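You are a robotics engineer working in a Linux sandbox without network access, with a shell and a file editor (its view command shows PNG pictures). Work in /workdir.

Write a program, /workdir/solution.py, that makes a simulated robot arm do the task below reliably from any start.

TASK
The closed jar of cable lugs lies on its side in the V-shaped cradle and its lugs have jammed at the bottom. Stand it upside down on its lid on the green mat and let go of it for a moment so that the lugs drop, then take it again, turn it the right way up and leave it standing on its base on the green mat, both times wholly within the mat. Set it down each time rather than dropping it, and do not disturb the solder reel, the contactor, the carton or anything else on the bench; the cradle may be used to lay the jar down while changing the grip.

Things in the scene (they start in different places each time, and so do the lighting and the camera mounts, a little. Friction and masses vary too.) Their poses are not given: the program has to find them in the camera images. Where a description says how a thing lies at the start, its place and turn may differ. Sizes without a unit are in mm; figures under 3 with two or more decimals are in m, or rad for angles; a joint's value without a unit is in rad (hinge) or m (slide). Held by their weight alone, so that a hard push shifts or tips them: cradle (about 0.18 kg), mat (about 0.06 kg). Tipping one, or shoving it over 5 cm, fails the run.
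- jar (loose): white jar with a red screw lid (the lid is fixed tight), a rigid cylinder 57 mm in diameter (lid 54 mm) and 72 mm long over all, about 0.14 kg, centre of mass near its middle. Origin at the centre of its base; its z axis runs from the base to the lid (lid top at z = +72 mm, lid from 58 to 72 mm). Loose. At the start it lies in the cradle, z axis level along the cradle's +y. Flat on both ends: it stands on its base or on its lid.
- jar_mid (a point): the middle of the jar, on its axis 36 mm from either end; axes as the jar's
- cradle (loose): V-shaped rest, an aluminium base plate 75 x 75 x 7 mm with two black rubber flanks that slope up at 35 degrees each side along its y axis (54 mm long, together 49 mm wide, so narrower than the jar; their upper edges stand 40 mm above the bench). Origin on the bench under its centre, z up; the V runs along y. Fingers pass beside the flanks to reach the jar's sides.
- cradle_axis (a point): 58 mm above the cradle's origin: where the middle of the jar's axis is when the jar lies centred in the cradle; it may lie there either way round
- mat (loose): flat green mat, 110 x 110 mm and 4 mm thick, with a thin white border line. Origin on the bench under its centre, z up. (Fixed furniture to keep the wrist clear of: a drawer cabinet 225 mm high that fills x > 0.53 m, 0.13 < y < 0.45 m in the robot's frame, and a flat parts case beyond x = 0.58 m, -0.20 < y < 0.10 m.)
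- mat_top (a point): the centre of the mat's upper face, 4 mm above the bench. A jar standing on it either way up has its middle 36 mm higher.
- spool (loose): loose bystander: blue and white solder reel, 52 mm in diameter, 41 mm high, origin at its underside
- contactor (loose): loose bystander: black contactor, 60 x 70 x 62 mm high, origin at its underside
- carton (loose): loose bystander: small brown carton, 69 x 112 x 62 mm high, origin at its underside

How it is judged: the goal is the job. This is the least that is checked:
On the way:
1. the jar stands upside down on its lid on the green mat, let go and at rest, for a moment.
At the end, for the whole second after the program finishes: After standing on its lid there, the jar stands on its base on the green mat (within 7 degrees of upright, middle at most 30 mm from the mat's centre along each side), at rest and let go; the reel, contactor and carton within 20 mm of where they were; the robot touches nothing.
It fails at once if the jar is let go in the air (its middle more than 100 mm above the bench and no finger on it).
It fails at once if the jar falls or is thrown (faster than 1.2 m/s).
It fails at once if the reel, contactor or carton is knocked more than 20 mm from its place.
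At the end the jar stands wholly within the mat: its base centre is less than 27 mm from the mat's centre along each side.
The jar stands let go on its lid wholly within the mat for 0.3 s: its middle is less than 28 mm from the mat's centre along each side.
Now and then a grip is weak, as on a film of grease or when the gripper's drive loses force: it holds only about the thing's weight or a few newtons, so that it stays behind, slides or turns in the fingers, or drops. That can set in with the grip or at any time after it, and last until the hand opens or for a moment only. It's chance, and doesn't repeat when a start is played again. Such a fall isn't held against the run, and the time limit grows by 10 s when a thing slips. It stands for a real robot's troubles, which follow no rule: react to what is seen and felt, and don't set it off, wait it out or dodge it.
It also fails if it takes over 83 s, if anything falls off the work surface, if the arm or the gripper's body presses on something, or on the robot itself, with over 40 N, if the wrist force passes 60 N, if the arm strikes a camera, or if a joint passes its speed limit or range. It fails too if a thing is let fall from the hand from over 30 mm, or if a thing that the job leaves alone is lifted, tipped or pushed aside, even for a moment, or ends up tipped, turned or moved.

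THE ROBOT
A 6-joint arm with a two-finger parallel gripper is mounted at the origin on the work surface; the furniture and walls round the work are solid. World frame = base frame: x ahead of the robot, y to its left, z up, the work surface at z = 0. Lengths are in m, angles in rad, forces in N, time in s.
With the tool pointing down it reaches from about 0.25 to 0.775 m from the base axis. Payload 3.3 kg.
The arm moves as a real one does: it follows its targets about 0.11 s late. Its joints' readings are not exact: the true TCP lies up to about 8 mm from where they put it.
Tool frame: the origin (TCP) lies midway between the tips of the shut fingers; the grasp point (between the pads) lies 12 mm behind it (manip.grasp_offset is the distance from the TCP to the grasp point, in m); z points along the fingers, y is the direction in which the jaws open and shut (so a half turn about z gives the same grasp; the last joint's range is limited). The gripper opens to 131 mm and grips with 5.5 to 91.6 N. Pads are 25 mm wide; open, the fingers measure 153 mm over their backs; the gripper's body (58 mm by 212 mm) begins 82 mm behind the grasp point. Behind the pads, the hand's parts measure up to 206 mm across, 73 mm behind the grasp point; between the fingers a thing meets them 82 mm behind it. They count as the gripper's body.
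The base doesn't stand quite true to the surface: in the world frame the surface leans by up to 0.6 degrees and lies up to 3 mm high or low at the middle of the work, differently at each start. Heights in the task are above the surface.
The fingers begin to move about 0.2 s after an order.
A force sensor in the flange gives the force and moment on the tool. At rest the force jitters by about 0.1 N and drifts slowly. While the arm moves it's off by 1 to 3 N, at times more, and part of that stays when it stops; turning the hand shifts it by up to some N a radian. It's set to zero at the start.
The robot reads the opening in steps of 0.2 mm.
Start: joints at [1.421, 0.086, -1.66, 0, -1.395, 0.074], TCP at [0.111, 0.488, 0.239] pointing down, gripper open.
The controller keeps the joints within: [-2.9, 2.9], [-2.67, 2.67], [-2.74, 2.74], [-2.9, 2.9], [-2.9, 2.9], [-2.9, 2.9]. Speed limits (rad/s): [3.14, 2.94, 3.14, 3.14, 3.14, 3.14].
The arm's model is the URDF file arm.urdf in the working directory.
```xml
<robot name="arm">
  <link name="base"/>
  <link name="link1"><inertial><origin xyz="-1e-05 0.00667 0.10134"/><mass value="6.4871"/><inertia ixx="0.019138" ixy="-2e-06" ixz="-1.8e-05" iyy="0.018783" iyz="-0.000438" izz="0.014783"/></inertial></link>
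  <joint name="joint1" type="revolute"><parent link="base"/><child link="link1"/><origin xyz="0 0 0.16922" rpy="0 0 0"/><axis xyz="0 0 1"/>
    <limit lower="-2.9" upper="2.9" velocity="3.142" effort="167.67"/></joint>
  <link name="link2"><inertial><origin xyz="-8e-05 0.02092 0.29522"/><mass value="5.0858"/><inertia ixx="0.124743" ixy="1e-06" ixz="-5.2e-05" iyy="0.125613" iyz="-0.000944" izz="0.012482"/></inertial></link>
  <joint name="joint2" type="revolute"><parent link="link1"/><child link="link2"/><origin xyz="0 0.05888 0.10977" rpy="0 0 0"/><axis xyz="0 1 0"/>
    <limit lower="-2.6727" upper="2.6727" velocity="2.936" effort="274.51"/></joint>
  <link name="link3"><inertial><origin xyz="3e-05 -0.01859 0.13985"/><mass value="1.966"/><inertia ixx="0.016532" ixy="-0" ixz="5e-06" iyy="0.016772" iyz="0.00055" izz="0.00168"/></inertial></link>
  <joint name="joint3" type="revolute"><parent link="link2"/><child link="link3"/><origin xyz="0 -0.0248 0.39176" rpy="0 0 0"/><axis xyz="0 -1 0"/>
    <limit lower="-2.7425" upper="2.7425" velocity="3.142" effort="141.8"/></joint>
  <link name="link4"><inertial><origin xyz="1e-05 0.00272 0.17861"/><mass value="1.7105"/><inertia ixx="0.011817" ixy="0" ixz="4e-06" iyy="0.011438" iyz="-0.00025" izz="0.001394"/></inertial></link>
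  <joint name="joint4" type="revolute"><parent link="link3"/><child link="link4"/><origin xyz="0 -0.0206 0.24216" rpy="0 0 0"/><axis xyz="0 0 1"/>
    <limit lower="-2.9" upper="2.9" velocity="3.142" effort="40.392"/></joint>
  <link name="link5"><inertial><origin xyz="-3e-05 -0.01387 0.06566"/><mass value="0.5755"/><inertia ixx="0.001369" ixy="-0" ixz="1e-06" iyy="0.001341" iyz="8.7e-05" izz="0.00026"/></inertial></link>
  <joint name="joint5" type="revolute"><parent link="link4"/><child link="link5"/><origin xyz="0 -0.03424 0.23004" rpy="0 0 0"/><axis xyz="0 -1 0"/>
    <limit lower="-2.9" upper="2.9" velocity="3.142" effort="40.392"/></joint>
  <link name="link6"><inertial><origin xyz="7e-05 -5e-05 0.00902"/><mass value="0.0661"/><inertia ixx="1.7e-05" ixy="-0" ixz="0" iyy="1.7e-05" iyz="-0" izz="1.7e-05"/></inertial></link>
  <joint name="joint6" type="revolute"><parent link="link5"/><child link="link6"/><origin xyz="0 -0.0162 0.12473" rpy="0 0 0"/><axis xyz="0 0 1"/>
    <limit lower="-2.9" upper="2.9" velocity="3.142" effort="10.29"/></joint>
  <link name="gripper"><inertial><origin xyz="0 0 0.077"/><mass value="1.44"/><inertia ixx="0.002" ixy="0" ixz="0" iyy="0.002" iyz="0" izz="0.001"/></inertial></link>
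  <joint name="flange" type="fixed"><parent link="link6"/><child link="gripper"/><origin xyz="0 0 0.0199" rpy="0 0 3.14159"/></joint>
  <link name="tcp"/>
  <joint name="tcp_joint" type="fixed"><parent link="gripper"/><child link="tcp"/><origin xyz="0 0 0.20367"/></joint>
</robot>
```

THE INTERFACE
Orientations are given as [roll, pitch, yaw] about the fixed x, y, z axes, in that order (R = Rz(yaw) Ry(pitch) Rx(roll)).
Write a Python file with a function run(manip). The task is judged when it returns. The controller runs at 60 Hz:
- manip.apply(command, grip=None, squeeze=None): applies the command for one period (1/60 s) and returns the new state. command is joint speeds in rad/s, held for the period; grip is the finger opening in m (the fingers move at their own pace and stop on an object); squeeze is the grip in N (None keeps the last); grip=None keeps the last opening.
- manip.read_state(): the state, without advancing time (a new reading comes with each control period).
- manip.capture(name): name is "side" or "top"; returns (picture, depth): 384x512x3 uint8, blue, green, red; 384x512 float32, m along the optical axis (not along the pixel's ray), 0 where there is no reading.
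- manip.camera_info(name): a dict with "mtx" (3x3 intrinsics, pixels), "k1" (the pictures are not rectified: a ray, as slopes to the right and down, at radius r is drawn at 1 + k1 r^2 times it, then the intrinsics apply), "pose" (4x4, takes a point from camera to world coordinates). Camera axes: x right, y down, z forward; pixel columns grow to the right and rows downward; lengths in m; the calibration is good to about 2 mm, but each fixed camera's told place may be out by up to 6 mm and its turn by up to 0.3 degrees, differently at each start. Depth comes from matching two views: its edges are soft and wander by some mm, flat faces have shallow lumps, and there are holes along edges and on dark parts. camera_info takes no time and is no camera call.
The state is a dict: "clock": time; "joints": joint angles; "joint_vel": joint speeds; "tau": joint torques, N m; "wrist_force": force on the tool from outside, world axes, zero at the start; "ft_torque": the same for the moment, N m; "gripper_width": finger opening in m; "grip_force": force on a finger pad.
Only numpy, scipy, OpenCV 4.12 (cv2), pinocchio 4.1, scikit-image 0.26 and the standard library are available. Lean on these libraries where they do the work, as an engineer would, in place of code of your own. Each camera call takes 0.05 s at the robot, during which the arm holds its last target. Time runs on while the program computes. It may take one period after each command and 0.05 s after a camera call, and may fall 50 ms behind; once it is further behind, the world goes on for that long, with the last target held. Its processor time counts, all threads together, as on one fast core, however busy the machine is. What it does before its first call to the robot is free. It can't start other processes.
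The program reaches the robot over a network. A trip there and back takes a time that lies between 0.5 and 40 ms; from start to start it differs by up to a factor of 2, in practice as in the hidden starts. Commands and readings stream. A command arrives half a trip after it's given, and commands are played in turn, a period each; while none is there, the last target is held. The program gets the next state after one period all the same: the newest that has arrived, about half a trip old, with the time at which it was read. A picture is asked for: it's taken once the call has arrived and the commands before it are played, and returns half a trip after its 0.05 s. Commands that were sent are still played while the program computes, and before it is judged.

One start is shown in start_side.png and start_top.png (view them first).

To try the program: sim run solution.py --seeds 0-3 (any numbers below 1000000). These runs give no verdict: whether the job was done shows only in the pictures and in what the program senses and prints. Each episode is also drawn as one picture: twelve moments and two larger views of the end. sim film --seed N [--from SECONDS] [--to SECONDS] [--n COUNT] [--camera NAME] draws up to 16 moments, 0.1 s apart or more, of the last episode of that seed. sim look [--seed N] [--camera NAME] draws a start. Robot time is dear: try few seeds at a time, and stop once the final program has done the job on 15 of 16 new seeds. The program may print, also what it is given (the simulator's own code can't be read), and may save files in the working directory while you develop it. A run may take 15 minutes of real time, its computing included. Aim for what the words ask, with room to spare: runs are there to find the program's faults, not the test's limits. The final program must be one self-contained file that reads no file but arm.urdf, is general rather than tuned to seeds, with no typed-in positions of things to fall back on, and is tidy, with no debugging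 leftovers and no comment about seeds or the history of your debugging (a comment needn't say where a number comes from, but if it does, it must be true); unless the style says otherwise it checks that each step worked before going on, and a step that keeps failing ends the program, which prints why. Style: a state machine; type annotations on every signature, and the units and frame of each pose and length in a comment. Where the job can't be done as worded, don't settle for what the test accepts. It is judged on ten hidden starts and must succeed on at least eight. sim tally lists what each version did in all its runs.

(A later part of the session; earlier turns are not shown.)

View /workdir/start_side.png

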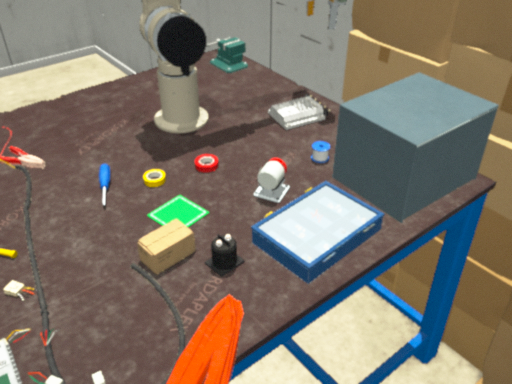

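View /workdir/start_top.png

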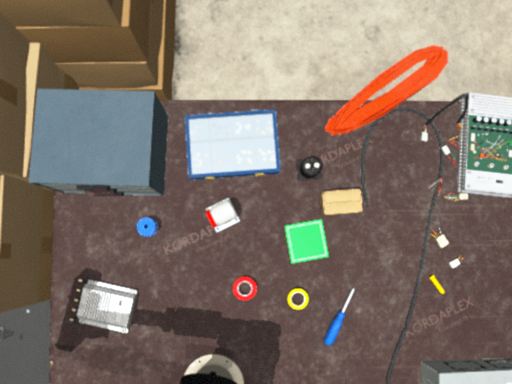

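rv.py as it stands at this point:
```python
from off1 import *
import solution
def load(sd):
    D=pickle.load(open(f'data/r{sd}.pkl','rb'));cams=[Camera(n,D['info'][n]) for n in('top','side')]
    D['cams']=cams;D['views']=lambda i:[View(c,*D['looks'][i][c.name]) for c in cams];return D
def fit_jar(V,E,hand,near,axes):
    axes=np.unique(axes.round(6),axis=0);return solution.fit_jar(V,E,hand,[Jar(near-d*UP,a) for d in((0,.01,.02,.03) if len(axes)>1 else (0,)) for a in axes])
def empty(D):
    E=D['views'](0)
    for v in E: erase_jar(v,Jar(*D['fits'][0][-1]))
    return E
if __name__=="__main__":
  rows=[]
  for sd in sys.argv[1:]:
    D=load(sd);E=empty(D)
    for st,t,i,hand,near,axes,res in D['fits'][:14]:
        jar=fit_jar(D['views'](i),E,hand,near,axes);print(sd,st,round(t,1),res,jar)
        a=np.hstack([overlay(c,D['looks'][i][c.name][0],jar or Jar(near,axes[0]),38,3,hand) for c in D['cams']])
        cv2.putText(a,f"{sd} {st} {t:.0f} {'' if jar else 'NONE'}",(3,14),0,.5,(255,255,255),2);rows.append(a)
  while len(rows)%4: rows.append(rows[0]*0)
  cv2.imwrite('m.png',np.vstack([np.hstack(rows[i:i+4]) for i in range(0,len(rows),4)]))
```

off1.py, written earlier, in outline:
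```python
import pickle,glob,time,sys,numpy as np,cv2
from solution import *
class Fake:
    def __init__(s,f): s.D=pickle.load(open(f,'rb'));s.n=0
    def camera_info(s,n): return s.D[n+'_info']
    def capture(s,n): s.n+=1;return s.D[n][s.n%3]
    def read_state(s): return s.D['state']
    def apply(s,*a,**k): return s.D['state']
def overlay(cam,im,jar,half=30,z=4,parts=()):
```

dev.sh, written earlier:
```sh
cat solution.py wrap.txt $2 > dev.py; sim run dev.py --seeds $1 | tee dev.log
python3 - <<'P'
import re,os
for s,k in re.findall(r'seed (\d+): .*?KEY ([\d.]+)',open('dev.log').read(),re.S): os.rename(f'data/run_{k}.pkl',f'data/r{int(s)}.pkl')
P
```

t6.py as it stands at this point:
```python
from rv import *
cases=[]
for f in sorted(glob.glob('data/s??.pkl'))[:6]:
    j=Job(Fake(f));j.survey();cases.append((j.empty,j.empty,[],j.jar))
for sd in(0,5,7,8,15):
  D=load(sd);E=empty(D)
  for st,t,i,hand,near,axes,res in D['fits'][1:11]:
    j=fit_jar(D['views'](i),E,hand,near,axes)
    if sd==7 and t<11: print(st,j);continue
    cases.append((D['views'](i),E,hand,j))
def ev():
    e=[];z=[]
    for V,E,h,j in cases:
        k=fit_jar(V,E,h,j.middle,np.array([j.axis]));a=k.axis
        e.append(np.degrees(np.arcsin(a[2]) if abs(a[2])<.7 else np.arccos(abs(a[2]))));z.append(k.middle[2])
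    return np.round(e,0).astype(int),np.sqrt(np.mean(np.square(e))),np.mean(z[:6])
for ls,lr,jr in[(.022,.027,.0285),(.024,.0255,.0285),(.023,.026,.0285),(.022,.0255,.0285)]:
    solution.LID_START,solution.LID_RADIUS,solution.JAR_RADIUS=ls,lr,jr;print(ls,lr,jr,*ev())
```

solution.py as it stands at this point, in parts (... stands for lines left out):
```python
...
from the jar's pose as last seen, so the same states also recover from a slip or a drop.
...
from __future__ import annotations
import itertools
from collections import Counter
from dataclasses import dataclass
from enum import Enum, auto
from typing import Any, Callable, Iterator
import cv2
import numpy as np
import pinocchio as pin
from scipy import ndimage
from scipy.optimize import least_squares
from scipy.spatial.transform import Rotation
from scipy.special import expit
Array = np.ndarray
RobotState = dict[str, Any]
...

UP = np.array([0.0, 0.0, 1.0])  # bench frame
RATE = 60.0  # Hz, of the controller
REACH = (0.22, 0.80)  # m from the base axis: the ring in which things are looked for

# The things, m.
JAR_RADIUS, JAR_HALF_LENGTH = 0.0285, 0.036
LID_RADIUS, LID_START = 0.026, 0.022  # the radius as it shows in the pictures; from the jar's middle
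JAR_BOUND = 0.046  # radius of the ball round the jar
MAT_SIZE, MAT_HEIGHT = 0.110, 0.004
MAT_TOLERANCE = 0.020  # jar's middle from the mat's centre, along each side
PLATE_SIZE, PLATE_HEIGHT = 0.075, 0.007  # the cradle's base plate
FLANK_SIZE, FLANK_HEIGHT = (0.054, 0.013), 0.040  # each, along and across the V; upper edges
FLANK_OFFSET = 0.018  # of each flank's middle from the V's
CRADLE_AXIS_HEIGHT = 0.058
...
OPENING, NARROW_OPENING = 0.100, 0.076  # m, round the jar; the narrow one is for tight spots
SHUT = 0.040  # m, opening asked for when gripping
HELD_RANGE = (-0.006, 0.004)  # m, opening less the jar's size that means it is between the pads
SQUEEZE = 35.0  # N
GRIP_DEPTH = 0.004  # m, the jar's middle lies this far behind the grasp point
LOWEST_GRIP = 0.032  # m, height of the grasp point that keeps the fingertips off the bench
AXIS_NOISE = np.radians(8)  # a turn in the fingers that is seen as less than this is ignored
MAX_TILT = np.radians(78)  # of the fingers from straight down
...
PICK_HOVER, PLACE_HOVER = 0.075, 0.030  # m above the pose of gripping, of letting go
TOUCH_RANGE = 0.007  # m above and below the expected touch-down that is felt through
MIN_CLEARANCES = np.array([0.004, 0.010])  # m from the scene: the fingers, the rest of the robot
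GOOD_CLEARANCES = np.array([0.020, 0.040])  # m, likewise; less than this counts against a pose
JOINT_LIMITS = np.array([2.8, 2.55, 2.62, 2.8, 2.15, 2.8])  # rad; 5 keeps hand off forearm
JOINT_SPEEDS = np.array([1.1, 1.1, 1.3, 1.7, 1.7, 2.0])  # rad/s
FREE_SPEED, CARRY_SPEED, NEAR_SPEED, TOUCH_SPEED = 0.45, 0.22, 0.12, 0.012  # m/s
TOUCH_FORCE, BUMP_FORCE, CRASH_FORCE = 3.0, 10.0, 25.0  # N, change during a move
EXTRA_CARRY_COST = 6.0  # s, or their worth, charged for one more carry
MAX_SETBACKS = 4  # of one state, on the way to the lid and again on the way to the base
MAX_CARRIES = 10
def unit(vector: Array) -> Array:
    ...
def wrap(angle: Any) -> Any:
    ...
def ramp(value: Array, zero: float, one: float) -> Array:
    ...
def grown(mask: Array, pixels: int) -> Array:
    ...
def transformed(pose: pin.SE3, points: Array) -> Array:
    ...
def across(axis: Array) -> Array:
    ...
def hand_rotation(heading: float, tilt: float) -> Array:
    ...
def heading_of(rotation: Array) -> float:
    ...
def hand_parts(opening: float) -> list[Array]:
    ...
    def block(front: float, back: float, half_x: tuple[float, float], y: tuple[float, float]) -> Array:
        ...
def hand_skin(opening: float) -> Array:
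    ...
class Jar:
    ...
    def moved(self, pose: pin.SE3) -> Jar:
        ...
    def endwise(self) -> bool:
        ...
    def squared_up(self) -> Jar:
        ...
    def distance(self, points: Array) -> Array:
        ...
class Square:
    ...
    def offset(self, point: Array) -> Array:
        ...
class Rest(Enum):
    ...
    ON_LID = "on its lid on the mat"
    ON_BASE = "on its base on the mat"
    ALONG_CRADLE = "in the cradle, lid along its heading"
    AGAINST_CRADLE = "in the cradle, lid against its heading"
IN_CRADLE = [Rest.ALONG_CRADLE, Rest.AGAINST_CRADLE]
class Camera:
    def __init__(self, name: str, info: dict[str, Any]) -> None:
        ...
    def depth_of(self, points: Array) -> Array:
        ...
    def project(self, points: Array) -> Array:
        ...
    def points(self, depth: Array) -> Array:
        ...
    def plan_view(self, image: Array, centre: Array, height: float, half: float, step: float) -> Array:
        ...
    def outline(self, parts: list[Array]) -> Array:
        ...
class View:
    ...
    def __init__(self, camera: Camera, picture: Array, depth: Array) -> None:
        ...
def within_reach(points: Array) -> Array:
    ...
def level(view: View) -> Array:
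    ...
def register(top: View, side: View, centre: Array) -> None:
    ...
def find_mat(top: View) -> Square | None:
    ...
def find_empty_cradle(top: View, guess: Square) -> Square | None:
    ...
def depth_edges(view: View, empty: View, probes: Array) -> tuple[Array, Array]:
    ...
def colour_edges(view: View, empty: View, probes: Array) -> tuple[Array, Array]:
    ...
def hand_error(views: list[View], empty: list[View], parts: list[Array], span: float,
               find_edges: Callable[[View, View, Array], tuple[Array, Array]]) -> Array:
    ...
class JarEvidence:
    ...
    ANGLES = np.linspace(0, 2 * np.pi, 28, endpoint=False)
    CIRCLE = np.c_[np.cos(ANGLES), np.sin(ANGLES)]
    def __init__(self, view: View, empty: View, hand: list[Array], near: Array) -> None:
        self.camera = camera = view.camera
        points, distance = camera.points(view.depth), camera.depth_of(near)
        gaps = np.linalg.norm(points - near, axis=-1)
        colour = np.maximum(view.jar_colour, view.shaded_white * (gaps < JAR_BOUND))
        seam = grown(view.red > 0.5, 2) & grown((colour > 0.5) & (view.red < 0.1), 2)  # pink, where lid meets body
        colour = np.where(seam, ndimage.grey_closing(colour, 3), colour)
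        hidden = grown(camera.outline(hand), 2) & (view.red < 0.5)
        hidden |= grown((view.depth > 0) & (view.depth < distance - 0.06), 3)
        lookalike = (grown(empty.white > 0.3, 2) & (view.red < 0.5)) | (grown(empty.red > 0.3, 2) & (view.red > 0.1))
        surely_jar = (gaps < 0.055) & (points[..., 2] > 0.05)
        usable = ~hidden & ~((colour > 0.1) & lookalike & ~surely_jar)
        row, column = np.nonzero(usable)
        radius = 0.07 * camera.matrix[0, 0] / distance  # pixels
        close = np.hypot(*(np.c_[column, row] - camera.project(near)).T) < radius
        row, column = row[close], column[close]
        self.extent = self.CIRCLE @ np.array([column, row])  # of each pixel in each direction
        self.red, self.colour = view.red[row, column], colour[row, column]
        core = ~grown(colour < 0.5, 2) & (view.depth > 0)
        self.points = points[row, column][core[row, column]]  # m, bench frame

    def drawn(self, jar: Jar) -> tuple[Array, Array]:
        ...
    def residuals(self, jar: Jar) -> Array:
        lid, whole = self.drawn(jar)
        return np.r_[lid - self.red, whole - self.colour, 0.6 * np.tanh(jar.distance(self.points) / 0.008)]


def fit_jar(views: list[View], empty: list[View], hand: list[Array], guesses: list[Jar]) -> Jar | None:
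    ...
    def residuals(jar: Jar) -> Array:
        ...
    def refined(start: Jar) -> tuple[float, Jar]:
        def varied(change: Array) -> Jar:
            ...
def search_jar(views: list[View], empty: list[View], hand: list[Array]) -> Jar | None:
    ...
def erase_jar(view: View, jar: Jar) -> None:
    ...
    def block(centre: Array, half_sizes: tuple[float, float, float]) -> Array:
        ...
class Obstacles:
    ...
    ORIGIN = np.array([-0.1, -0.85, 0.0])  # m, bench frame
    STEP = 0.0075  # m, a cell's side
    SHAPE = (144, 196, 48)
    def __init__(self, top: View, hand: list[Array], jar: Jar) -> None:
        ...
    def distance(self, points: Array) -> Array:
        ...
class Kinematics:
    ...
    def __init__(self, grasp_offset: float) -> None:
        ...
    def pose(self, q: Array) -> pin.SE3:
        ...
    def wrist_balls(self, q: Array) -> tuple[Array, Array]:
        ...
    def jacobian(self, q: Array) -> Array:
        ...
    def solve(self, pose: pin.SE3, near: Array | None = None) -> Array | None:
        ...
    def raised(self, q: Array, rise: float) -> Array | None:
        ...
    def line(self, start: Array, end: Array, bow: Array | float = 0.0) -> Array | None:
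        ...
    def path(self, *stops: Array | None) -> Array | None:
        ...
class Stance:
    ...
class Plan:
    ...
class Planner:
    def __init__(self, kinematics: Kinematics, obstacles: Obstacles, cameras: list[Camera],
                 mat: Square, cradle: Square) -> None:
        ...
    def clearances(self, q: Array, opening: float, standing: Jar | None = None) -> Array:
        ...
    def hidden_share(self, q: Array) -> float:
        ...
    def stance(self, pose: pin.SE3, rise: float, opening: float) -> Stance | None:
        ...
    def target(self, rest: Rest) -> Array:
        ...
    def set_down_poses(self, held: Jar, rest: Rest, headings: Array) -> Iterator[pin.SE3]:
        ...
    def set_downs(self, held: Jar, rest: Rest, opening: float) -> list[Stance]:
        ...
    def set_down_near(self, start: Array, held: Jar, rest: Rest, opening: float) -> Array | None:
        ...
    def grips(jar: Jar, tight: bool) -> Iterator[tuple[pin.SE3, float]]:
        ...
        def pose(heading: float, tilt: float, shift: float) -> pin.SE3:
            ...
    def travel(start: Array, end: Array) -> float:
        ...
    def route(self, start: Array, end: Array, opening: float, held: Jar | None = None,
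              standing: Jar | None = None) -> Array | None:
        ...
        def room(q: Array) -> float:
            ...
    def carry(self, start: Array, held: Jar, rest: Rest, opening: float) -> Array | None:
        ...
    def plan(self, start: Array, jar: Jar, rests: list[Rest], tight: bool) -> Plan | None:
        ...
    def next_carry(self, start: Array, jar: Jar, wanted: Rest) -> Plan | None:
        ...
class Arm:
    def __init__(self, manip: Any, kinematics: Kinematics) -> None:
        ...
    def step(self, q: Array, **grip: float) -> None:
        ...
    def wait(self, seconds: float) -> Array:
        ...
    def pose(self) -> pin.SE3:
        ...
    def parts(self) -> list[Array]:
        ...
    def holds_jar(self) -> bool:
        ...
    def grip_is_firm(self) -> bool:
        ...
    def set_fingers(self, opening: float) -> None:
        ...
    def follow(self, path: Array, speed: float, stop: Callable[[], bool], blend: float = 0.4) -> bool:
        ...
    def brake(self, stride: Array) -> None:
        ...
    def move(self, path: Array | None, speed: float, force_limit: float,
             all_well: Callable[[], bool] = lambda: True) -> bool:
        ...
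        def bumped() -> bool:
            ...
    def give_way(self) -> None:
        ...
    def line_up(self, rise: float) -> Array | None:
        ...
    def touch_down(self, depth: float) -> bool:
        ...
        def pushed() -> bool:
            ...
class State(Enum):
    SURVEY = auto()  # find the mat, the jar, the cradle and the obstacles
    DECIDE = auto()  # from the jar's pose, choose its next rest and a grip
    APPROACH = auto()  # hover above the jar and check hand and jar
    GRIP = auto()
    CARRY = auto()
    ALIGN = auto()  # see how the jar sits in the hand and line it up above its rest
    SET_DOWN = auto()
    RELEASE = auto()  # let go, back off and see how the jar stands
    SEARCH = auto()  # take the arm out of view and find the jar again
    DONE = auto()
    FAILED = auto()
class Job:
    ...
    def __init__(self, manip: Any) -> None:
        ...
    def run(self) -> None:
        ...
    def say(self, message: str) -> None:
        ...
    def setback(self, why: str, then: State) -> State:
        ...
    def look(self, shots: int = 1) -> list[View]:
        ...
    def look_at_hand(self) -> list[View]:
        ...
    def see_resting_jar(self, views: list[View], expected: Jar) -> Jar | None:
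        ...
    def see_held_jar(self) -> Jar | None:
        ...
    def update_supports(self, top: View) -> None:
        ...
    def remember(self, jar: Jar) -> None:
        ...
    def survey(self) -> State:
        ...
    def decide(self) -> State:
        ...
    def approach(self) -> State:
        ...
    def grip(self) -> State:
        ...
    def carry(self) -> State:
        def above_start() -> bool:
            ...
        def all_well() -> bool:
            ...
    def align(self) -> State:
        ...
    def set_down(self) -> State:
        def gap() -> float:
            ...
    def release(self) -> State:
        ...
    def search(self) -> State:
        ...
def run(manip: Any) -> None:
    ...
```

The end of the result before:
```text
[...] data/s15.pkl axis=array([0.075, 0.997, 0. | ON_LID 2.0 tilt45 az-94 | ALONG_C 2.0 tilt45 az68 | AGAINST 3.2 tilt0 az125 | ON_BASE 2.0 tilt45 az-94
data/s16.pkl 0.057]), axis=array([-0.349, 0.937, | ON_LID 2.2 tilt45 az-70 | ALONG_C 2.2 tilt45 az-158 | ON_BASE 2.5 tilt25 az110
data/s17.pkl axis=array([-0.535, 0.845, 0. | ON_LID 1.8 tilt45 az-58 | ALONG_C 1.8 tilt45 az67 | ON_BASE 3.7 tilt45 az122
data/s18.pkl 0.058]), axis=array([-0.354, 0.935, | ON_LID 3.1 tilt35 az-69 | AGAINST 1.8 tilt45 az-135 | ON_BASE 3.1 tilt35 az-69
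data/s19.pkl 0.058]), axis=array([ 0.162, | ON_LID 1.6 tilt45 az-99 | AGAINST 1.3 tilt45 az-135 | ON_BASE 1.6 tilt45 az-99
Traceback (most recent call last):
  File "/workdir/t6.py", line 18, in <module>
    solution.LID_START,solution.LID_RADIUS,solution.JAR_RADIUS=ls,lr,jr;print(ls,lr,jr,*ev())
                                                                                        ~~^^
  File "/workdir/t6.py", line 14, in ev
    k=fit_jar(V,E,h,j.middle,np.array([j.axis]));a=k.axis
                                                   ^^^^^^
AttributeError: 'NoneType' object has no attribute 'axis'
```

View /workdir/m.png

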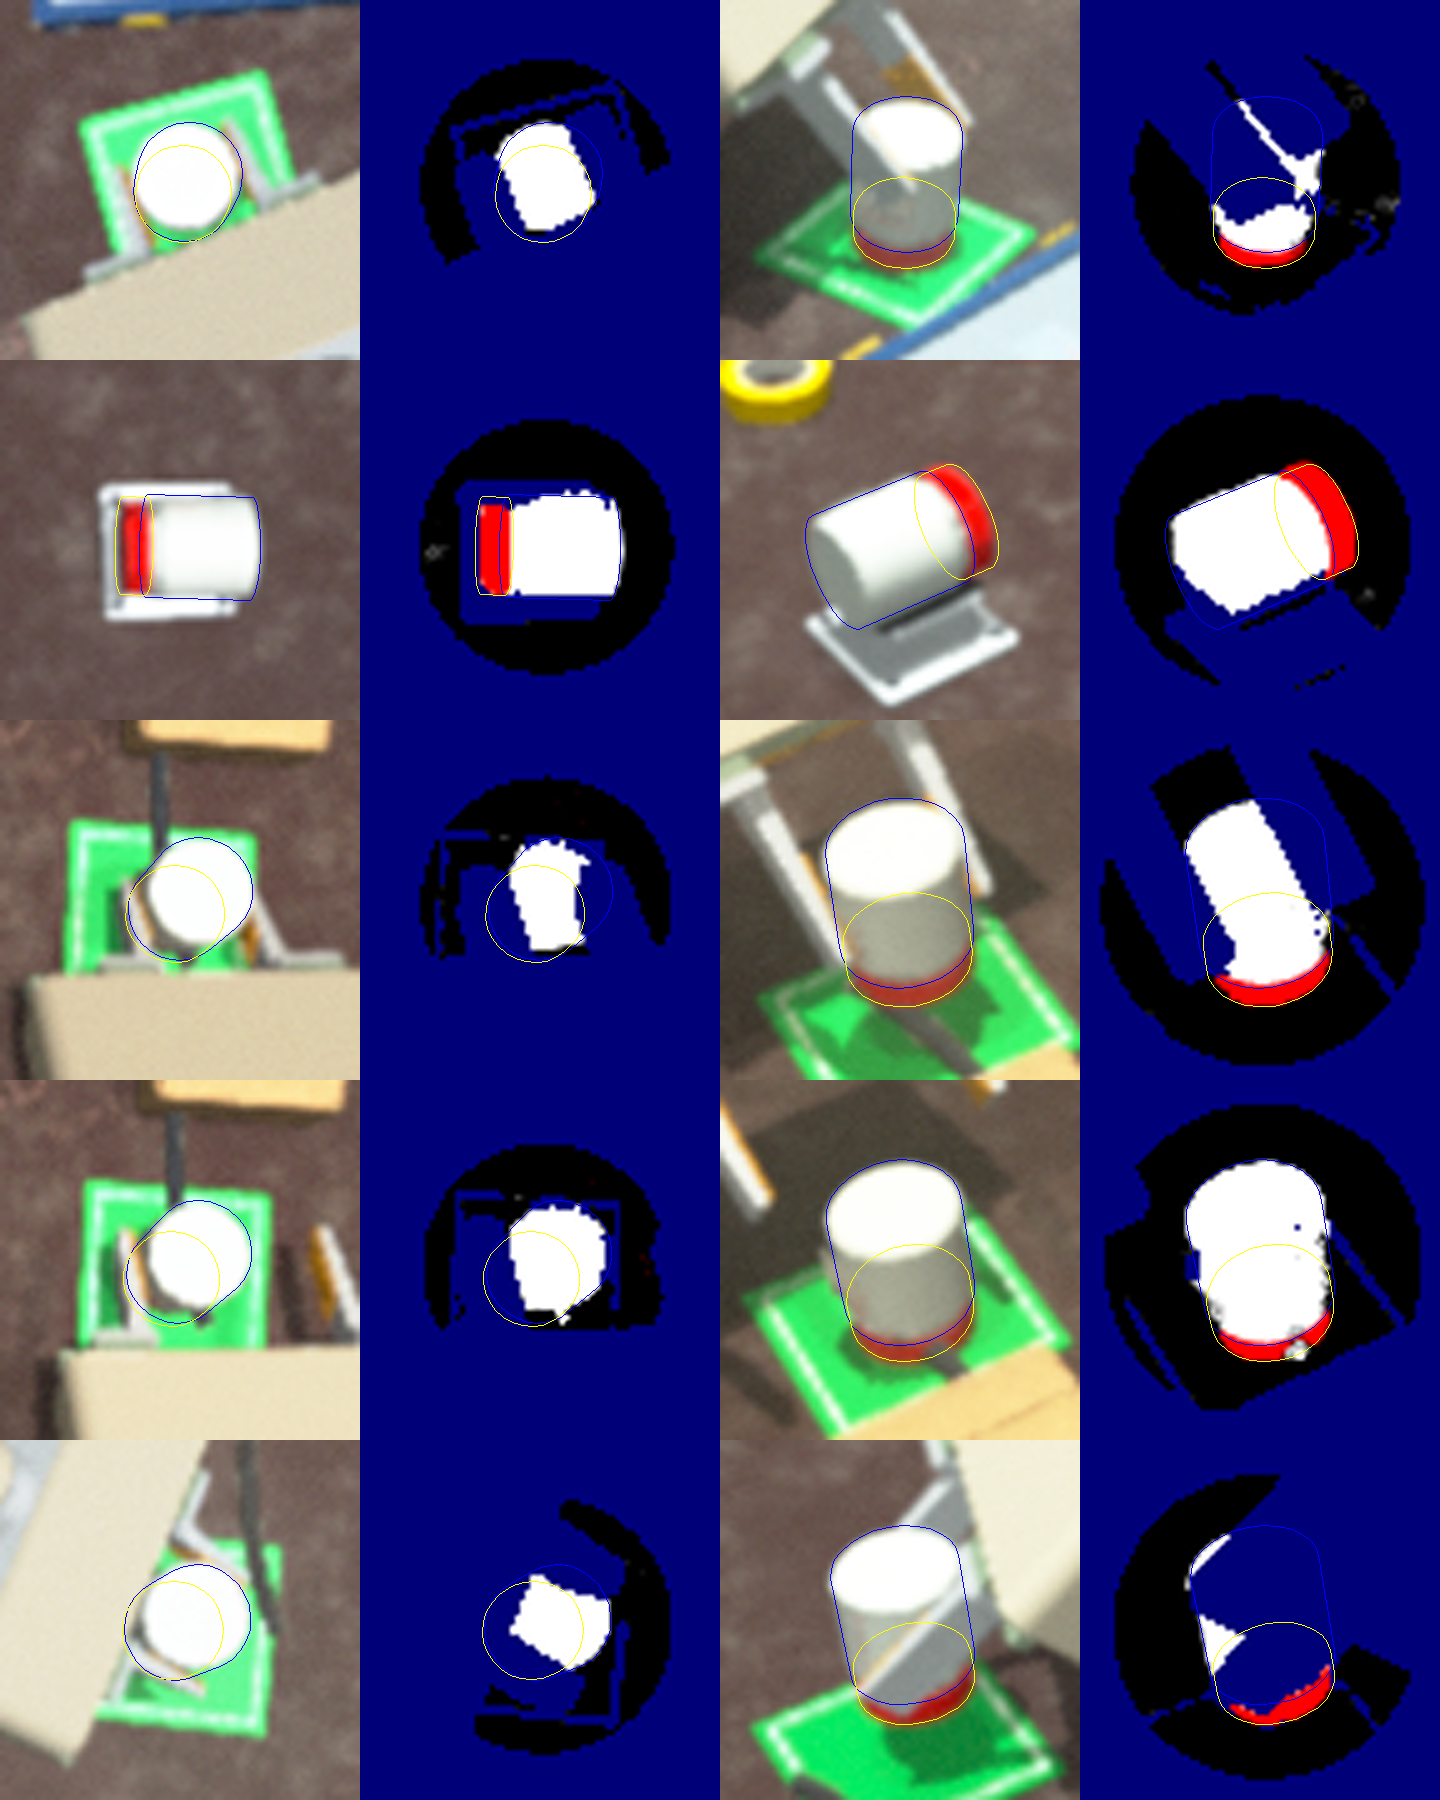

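```bash
cd /workdir; cat > t9.py <<'E'
from rv import *
import inspect
C=[]
for f in sorted(glob.glob('data/s??.pkl')):
    j=Job(Fake(f));j.survey();V=j.look()
    p=cv2.GaussianBlur(V[0].camera.plan_view(V[0].colours[...,2].clip(1.2,2.2),j.jar.middle,.01,.055,.001),(0,0),2.5);gy,gx=np.gradient(p);g=gx+1j*gy
    y,x=np.mgrid[-55:56,-55:56];a=np.angle((g**4/(abs(g)**2+1e-9)*(np.hypot(x,y)<55)).sum())/4;C.append((V,j.empty,j.jar,a))
src=inspect.getsource(JarEvidence)
def ev(name,s):
    exec(s,vars(solution));e=[];z=[];t=[]
    for V,E,j,a in C:
        k=solution.fit_jar(V,E,[],[j]);e.append(np.degrees(wrap(4*(np.arctan2(k.axis[1],k.axis[0])-a))/4));z.append(k.middle[2]);t.append(np.degrees(k.axis[2]))
    print(name,np.round(e).astype(int),'rms %.1f'%np.sqrt(np.mean(np.square(e))),'z %.4f tilt %.1f %.1f'%(np.mean(z),np.mean(t),np.std(t)))
ev('now',src)
s2=src.replace("view.shaded_white * (gaps < JAR_BOUND)","0")
ev('noshade',s2)
ev('shade inner',src.replace("(gaps < JAR_BOUND)","~grown(gaps > JAR_BOUND, 1)"))
ev('z>.06',src.replace("points[..., 2] > 0.05","points[..., 2] > 0.065"))
ev('z>.035',src.replace("points[..., 2] > 0.05","points[..., 2] > 0.035"))
ev('depth.3',src.replace("0.6 * np.tanh","0.3 * np.tanh"))
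ev('depth1.2',src.replace("0.6 * np.tanh","1.2 * np.tanh"))
for ls,lr,jr in[(.024,.026,.0285),(.022,.027,.0285),(.022,.028,.0285),(.022,.027,.0295),(.021,.028,.0295)]:
    solution.LID_START,solution.LID_RADIUS,solution.JAR_RADIUS=ls,lr,jr;ev(str((ls,lr,jr)),src)
E
python3 t9.py
```

```text
now [ 0  0  2 -3  0  0 -3 -3  0 -3 -2  1 -3 -1  0 -4 -3 -2 -1  2] rms 2.0 z 0.0574 tilt 0.4 1.6
noshade [ 0 -1  1 -3  0  0 -3 -2  0 -2 -2  1 -3 -1  0 -4 -3 -2 -1  2] rms 2.0 z 0.0577 tilt 0.4 1.5
shade inner [ 0  0  2 -3  0  0 -3 -3  0 -3 -2  1 -3 -1  0 -4 -3 -2 -1  2] rms 2.0 z 0.0574 tilt 0.4 1.6
z>.06 [ 0  0  1 -3 -1  0 -3 -2  0 -4 -2 -1 -3 -1  0 -4 -3 -2 -2  2] rms 2.2 z 0.0574 tilt 0.6 1.6
z>.035 [ 1  0  3 -3  1  0 -2 -3  0 -2 -3  2 -2 -1  0 -4 -3  0 -1  3] rms 2.1 z 0.0572 tilt 0.5 1.8
depth.3 [ 0 -1  1 -4 -1 -1 -3 -4  0 -2 -3  1 -3 -2  0 -4 -4 -2 -3  1] rms 2.3 z 0.0577 tilt 1.0 1.9
depth1.2 [ 1  1  2 -2  0  3 -2 -1  1 -3 -2  0 -2  1  0 -3 -2 -2  1  5] rms 2.0 z 0.0569 tilt -0.8 1.5
(0.024, 0.026, 0.0285) [ 0  0  2 -4  0  0 -3 -3  0 -3 -3  1 -3 -1  0 -4 -4  0 -2  2] rms 2.3 z 0.0574 tilt 1.5 2.0
(0.022, 0.027, 0.0285) [ 1  0  2 -3  0  1 -2 -3  0 -2 -2  1 -2  0  0 -4 -3 -1 -1  2] rms 1.8 z 0.0573 tilt -0.3 1.4
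(0.022, 0.028, 0.0285) [ 1  1  3 -2  1  1 -2 -3  1 -1 -3  1 -1  1  0 -3 -3 -1  0  2] rms 1.8 z 0.0571 tilt -1.1 1.2
(0.022, 0.027, 0.0295) [ 0  0  2 -3  0  1 -2 -2  1 -3 -2  0 -2  0 -1 -4 -2  1 -1  2] rms 1.9 z 0.0563 tilt 0.8 1.7
(0.021, 0.028, 0.0295) [ 1  1  2 -2  1  1 -1 -2  1 -1 -2  1 -1  1 -1 -3 -2  0  0  2] rms 1.6 z 0.0561 tilt -0.7 1.3
```

```bash
cd /workdir; python3 - <<'E'
exec(open('ed.py').read())
rep("LID_RADIUS, LID_START = 0.026, 0.022  # the radius as it shows in the pictures; from the jar's middle","LID_RADIUS, LID_START = 0.027, 0.022  # the start is along the axis from the jar's middle")
save()
E
cat > t10.py <<'E'
from off1 import *
rng=np.random.default_rng(0);bad=0;n=0;T=[]
for sd in(3,0,1,8,15,12):
  j=Job(Fake(f'data/s{sd:02d}.pkl'));j.survey();P=j.planner;k=0
  while k<14:
    a=rng.uniform(0,6.28);jar=Jar(np.array([rng.uniform(.33,.6),rng.uniform(-.45,.12),.0285]),np.array([np.cos(a),np.sin(a),0]))
    if k%5==4: jar=Jar(jar.middle+[0,0,.0075],UP*rng.choice([-1,1]))
    if sd==3 and k==0: jar=Jar(np.array([.552,-.207,.027]),unit(np.array([-.105,.994,0])))
    elif P.obstacles.distance(jar.middle+np.outer([-.02,0,.02],jar.axis)*[1,1,0]+[0,0,.005]).min()<.029: continue
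    k+=1;n+=1;t=time.process_time();p=P.next_carry(j.lookout,jar,Rest.ON_LID);T.append(time.process_time()-t)
    if p is None or p.cost>6 or p.opening<.09 or k==1 or p.rest in IN_CRADLE: print(sd,jar,p and (p.rest.name,round(p.cost,1),p.opening,jar.moved(p.grip.inverse()).endwise,tilt(j,p.q)),'%.1fs'%T[-1])
print(n,np.mean(T),max(T))
E
OMP_NUM_THREADS=1 OPENBLAS_NUM_THREADS=1 python3 t10.py
cat drop.txt > drop_end.txt; cat >> drop_end.txt <<'E'
_gr=Planner.grips
def _grips(jar,tight):
    low=jar.middle[2]<.036 and abs(jar.axis[2])<.1
    return (g for g in _gr(jar,tight) if not low or jar.moved(g[0].inverse()).endwise)
Planner.grips=staticmethod(_grips)
E
bash dev.sh 3,9,10,11 drop.txt | grep -v "grip off\|held \[\|KEY"; bash dev.sh 6 drop_end.txt
```

```text
3 Jar(middle=array([ 0.552, -0.207,  0.027]), axis=array([-0.105,  0.994,  0.   ])) ('ON_LID', np.float64(9.8), 0.076, np.False_, 'tilt15 az-84 c[ 8 32] h0.43 q5=-1.2') 2.5s
3 Jar(middle=array([ 0.339, -0.034,  0.029]), axis=array([ 0.623, -0.783,  0.   ])) ('ON_LID', np.float64(7.5), 0.076, np.False_, 'tilt15 az129 c[ 3 33] h0.08 q5=-0.7') 2.1s
3 Jar(middle=array([ 0.444, -0.434,  0.029]), axis=array([-0.306,  0.952,  0.   ])) ('ALONG_CRADLE', np.float64(2.2), 0.1, np.True_, 'tilt0 az129 c[20 69] h0.25 q5=-1.0') 2.4s
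3 Jar(middle=array([0.436, 0.057, 0.036]), axis=array([0., 0., 1.])) ('ALONG_CRADLE', np.float64(2.9), 0.1, np.False_, 'tilt35 az135 c[16 43] h0.00 q5=-0.8') 0.6s
3 Jar(middle=array([ 0.543, -0.314,  0.029]), axis=array([ 0.494, -0.869,  0.   ])) ('AGAINST_CRADLE', np.float64(2.3), 0.1, np.True_, 'tilt15 az-150 c[17 46] h0.17 q5=-0.9') 2.7s
0 Jar(middle=array([ 0.355, -0.119,  0.029]), axis=array([0.318, 0.948, 0.   ])) ('ON_LID', np.float64(3.0), 0.076, np.False_, 'tilt45 az-109 c[ 3 61] h0.08 q5=-1.3') 1.0s
0 Jar(middle=array([ 0.552, -0.176,  0.029]), axis=array([ 0.768, -0.64 ,  0.   ])) ('ON_LID', np.float64(3.0), 0.076, np.False_, 'tilt25 az140 c[ 9 54] h0.12 q5=-0.5') 0.9s
0 Jar(middle=array([0.547, 0.076, 0.029]), axis=array([0.111, 0.994, 0.   ])) None 1.3s
0 Jar(middle=array([ 0.341, -0.033,  0.036]), axis=array([0., 0., 1.])) ('AGAINST_CRADLE', np.float64(3.7), 0.1, np.False_, 'tilt45 az68 c[16 45] h0.00 q5=-1.3') 0.5s
0 Jar(middle=array([0.348, 0.03 , 0.029]), axis=array([ 0.901, -0.434,  0.   ])) ('ON_LID', np.float64(7.2), 0.076, np.False_, 'tilt15 az154 c[17 29] h0.08 q5=-0.7') 2.1s
1 Jar(middle=array([ 0.408, -0.116,  0.029]), axis=array([0.709, 0.705, 0.   ])) ('ON_LID', np.float64(2.8), 0.1, np.False_, 'tilt45 az-135 c[15 56] h0.00 q5=-1.0') 0.4s
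1 Jar(middle=array([0.49 , 0.034, 0.029]), axis=array([-0.946, -0.323,  0.   ])) ('AGAINST_CRADLE', np.float64(3.5), 0.1, np.False_, 'tilt0 az159 c[20 53] h0.32 q5=-0.9') 1.9s
1 Jar(middle=array([ 0.552, -0.213,  0.036]), axis=array([0., 0., 1.])) ('ALONG_CRADLE', np.float64(3.2), 0.1, np.False_, 'tilt35 az68 c[16 34] h0.00 q5=-1.2') 0.6s
1 Jar(middle=array([0.403, 0.042, 0.036]), axis=array([0., 0., 1.])) ('ALONG_CRADLE', np.float64(2.4), 0.1, np.False_, 'tilt55 az112 c[16 60] h0.00 q5=-1.2') 0.6s
1 Jar(middle=array([0.423, 0.117, 0.029]), axis=array([-0.998, -0.066,  0.   ])) ('ON_LID', np.float64(6.5), 0.076, np.False_, 'tilt15 az4 c[17 38] h0.21 q5=-1.2') 2.1s
1 Jar(middle=array([0.51 , 0.096, 0.029]), axis=array([ 0.379, -0.925,  0.   ])) ('AGAINST_CRADLE', np.float64(12.5), 0.1, np.False_, 'tilt25 az-68 c[11 21] h0.38 q5=-1.2') 4.7s
8 Jar(middle=array([ 0.375, -0.225,  0.029]), axis=array([-0.223, -0.975,  0.   ])) ('ON_LID', np.float64(2.3), 0.1, np.False_, 'tilt45 az77 c[15 60] h0.00 q5=-1.1') 0.9s
8 Jar(middle=array([0.539, 0.108, 0.029]), axis=array([0.999, 0.04 , 0.   ])) ('ALONG_CRADLE', np.float64(6.9), 0.1, np.True_, 'tilt30 az-88 c[11 33] h0.21 q5=-1.1') 6.2s
8 Jar(middle=array([ 0.416, -0.343,  0.036]), axis=array([0., 0., 1.])) ('AGAINST_CRADLE', np.float64(2.5), 0.1, np.False_, 'tilt45 az67 c[16 70] h0.00 q5=-1.1') 0.7s
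8 Jar(middle=array([ 0.347, -0.036,  0.029]), axis=array([-0.762,  0.648,  0.   ])) ('ON_LID', np.float64(3.3), 0.076, np.False_, 'tilt45 az-40 c[15 39] h0.21 q5=-1.6') 1.5s
8 Jar(middle=array([ 0.548, -0.171,  0.029]), axis=array([0.326, 0.945, 0.   ])) ('ALONG_CRADLE', np.float64(4.3), 0.1, np.True_, 'tilt15 az-19 c[13 45] h0.21 q5=-1.3') 2.7s
15 Jar(middle=array([ 0.555, -0.232,  0.029]), axis=array([0.917, 0.399, 0.   ])) ('ON_LID', np.float64(2.6), 0.1, np.False_, 'tilt35 az-157 c[15 81] h0.00 q5=-0.7') 0.6s
15 Jar(middle=array([ 0.521, -0.   ,  0.029]), axis=array([0.855, 0.519, 0.   ])) ('ON_LID', np.float64(8.4), 0.076, np.False_, 'tilt25 az-149 c[ 4 53] h0.12 q5=-0.6') 2.9s
15 Jar(middle=array([0.417, 0.004, 0.029]), axis=array([ 0.302, -0.953,  0.   ])) ('ON_LID', np.float64(2.5), 0.076, np.False_, 'tilt35 az108 c[13 43] h0.00 q5=-1.0') 1.2s
15 Jar(middle=array([ 0.466, -0.021,  0.029]), axis=array([ 0.986, -0.166,  0.   ])) ('ON_LID', np.float64(4.5), 0.076, np.False_, 'tilt25 az170 c[ 2 53] h0.04 q5=-0.3') 1.2s
12 Jar(middle=array([ 0.573, -0.401,  0.029]), axis=array([-0.995,  0.099,  0.   ])) ('ON_LID', np.float64(5.5), 0.1, np.False_, 'tilt25 az-6 c[16 29] h0.29 q5=-1.8') 0.5s
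12 Jar(middle=array([ 0.495, -0.408,  0.029]), axis=array([-0.609, -0.793,  0.   ])) ('ON_LID', np.float64(10.3), 0.076, np.False_, 'tilt25 az52 c[ 6 36] h0.29 q5=-1.1') 2.4s
12 Jar(middle=array([ 0.579, -0.363,  0.029]), axis=array([ 0.999, -0.053,  0.   ])) ('ON_LID', np.float64(2.8), 0.076, np.False_, 'tilt35 az177 c[ 9 62] h0.04 q5=-0.5') 1.4s
12 Jar(middle=array([ 0.518, -0.372,  0.029]), axis=array([-0.845, -0.534,  0.   ])) ('ON_LID', np.float64(4.9), 0.076, np.False_, 'tilt25 az32 c[11 33] h0.50 q5=-1.4') 1.2s
12 Jar(middle=array([0.523, 0.064, 0.036]), axis=array([0., 0., 1.])) ('AGAINST_CRADLE', np.float64(5.3), 0.1, np.False_, 'tilt25 az-158 c[16 56] h0.12 q5=-0.4') 1.0s
12 Jar(middle=array([ 0.335, -0.119,  0.029]), axis=array([0.898, 0.441, 0.   ])) ('ON_LID', np.float64(3.7), 0.076, np.False_, 'tilt35 az-154 c[15 40] h0.00 q5=-0.8') 1.3s
84 0.9929946846190474 6.1740588070000015
seed 3: ran (56.27 s, 3.17 s of it while the program computed)
  peaks (forces smoothed over 0.04 s; joint_speed as a share of its limit): {'wrist_N': 8.38, 'joint_speed': 0.63}
  printed:
      1.0 s  DECIDE: taking the jar at [ 0.487 -0.368  0.057] to set it on its lid on the mat
          INJECT 1 37 [ 0.487 -0.352  0.104]
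      7.5 s  CARRY: the jar slipped out of the fingers
     13.5 s  DECIDE: taking the jar at [ 0.567 -0.173  0.027] to set it in the cradle, lid along its heading
     23.8 s  DECIDE: taking the jar at [ 0.484 -0.367  0.056] to set it on its lid on the mat
     33.8 s  DECIDE: the jar stands on its lid, 1 mm from the mat's centre
     34.6 s  DECIDE: taking the jar at [0.477 0.013 0.041] to set it in the cradle, lid against its heading
     44.4 s  DECIDE: taking the jar at [ 0.482 -0.364  0.057] to set it on its base on the mat
     54.9 s  DECIDE: the jar stands on its base, 2 mm from the mat's centre
     54.9 s  DONE: the job is done
seed 9: ran (54.68 s, 3.27 s of it while the program computed)
  peaks (forces smoothed over 0.04 s; joint_speed as a share of its limit): {'wrist_N': 8.44, 'joint_speed': 0.47}
  printed:
      1.1 s  DECIDE: taking the jar at [ 0.396 -0.317  0.056] to set it on its lid on the mat
     12.5 s  DECIDE: the jar stands on its lid, 2 mm from the mat's centre
     13.2 s  DECIDE: taking the jar at [ 0.504 -0.008  0.041] to set it in the cradle, lid along its heading
     22.8 s  DECIDE: taking the jar at [ 0.394 -0.316  0.056] to set it on its base on the mat
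          INJECT 3 35 [ 0.396 -0.31   0.098]
     27.6 s  CARRY: the jar slipped out of the fingers
     33.5 s  DECIDE: taking the jar at [ 0.581 -0.205  0.027] to set it in the cradle, lid along its heading
     44.1 s  DECIDE: taking the jar at [ 0.393 -0.316  0.055] to set it on its base on the mat
     53.3 s  DECIDE: the jar stands on its base, 1 mm from the mat's centre
     53.3 s  DONE: the job is done
seed 10: ran (34.25 s, 2.02 s of it while the program computed)
  peaks (forces smoothed over 0.04 s; joint_speed as a share of its limit): {'wrist_N': 40.94, 'joint_speed': 0.56}
  printed:
      1.2 s  DECIDE: taking the jar at [ 0.424 -0.171  0.059] to set it on its lid on the mat
     11.9 s  DECIDE: the jar stands on its lid, 2 mm from the mat's centre
     12.7 s  DECIDE: taking the jar at [ 0.445 -0.321  0.042] to set it in the cradle, lid along its heading
          INJECT 2 110 [ 0.424 -0.17   0.087]
     18.9 s  ALIGN: the jar did not come down freely
     23.2 s  DECIDE: taking the jar at [ 0.426 -0.172  0.059] to set it on its base on the mat
     32.8 s  DECIDE: the jar stands on its base, 3 mm from the mat's centre
     32.8 s  DONE: the job is done
seed 11: ran (40.06 s, 2.12 s of it while the program computed)
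  peaks (forces smoothed over 0.04 s; joint_speed as a share of its limit): {'wrist_N': 10.81, 'joint_speed': 0.49}
  printed:
      1.2 s  DECIDE: taking the jar at [ 0.422 -0.016  0.058] to set it on its lid on the mat
     12.2 s  DECIDE: the jar stands on its lid, 2 mm from the mat's centre
     13.0 s  DECIDE: taking the jar at [ 0.39  -0.331  0.042] to set it in the cradle, lid along its heading
          INJECT 2 79 [ 0.402 -0.184  0.103]
     17.6 s  CARRY: the jar slipped out of the fingers
     22.3 s  DECIDE: taking the jar at [ 0.384 -0.099  0.027] to set it on its base on the mat
     27.3 s  CARRY: the grip weakened at lift-off, so the jar is put back
     29.4 s  DECIDE: taking the jar at [ 0.384 -0.098  0.026] to set it on its base on the mat
     38.7 s  DECIDE: the jar stands on its base, 1 mm from the mat's centre
     38.7 s  DONE: the job is done
seed 3 drawn, picture: /workdir/pics/film_40_3.png
seed 9 drawn, picture: /workdir/pics/film_40_9.png
seed 10 drawn, picture: /workdir/pics/film_40_10.png
seed 11 drawn, picture: /workdir/pics/film_40_11.png
4 run
seed 6: ran (42.59 s, 1.99 s of it while the program computed)
  peaks (forces smoothed over 0.04 s; joint_speed as a share of its limit): {'wrist_N': 16.72, 'joint_speed': 0.63}
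  printed:
      1.0 s  DECIDE: taking the jar at [ 0.396 -0.25   0.059] to set it on its lid on the mat
          grip off [-2.333 -8.579 -1.274] w 0.0566 f 34.8 tilt 45 cradle [ 395.934 -250.183] 101 mat [ 445.891 -110.068]
          held [ 0.786 -0.188 -6.911] turn 2.5 was [-0.042  0.    -3.942] off [ 1.773 -4.778 -2.679]
     12.0 s  DECIDE: the jar stands on its lid, 1 mm from the mat's centre
     12.8 s  DECIDE: taking the jar at [ 0.447 -0.111  0.041] to set it in the cradle, lid along its heading
          grip off [ 0.437 -4.265 -2.343] w 0.0566 f 34.9 tilt 45 cradle [ 397.184 -252.683] 103 mat [ 445.891 -110.068]
          INJECT 2 58 [ 0.428 -0.163  0.106]
     17.1 s  CARRY: the jar slipped out of the fingers
     22.2 s  DECIDE: taking the jar at [ 0.331 -0.138  0.028] to set it in the cradle, lid against its heading
          grip off [ 0.883 -4.364 -0.769] w 0.0714 f 34.9 tilt 30 cradle [ 404.684 -261.433] 77 mat [ 446.068 -109.751]
          held [5.24  1.177 1.78 ] turn 0.0 was [ 3.941 -0.     2.834] off [-2.949 -6.462  0.451]
     32.1 s  DECIDE: taking the jar at [ 0.404 -0.262  0.058] to set it on its base on the mat
          grip off [-2.834 -8.096  0.018] w 0.0564 f 35.0 tilt 45 cradle [ 404.684 -261.433] 77 mat [ 445.922 -110.31 ]
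          held [-0.477 -0.648 -7.29 ] turn 0.7 was [-0.278 -0.    -3.704] off [ 1.341 -4.42  -2.525]
     41.3 s  DECIDE: the jar stands on its base, 1 mm from the mat's centre
     41.3 s  DONE: the job is done
    KEY 0.392768
seed 6 drawn, picture: /workdir/pics/film_41_6.png
1 run
```

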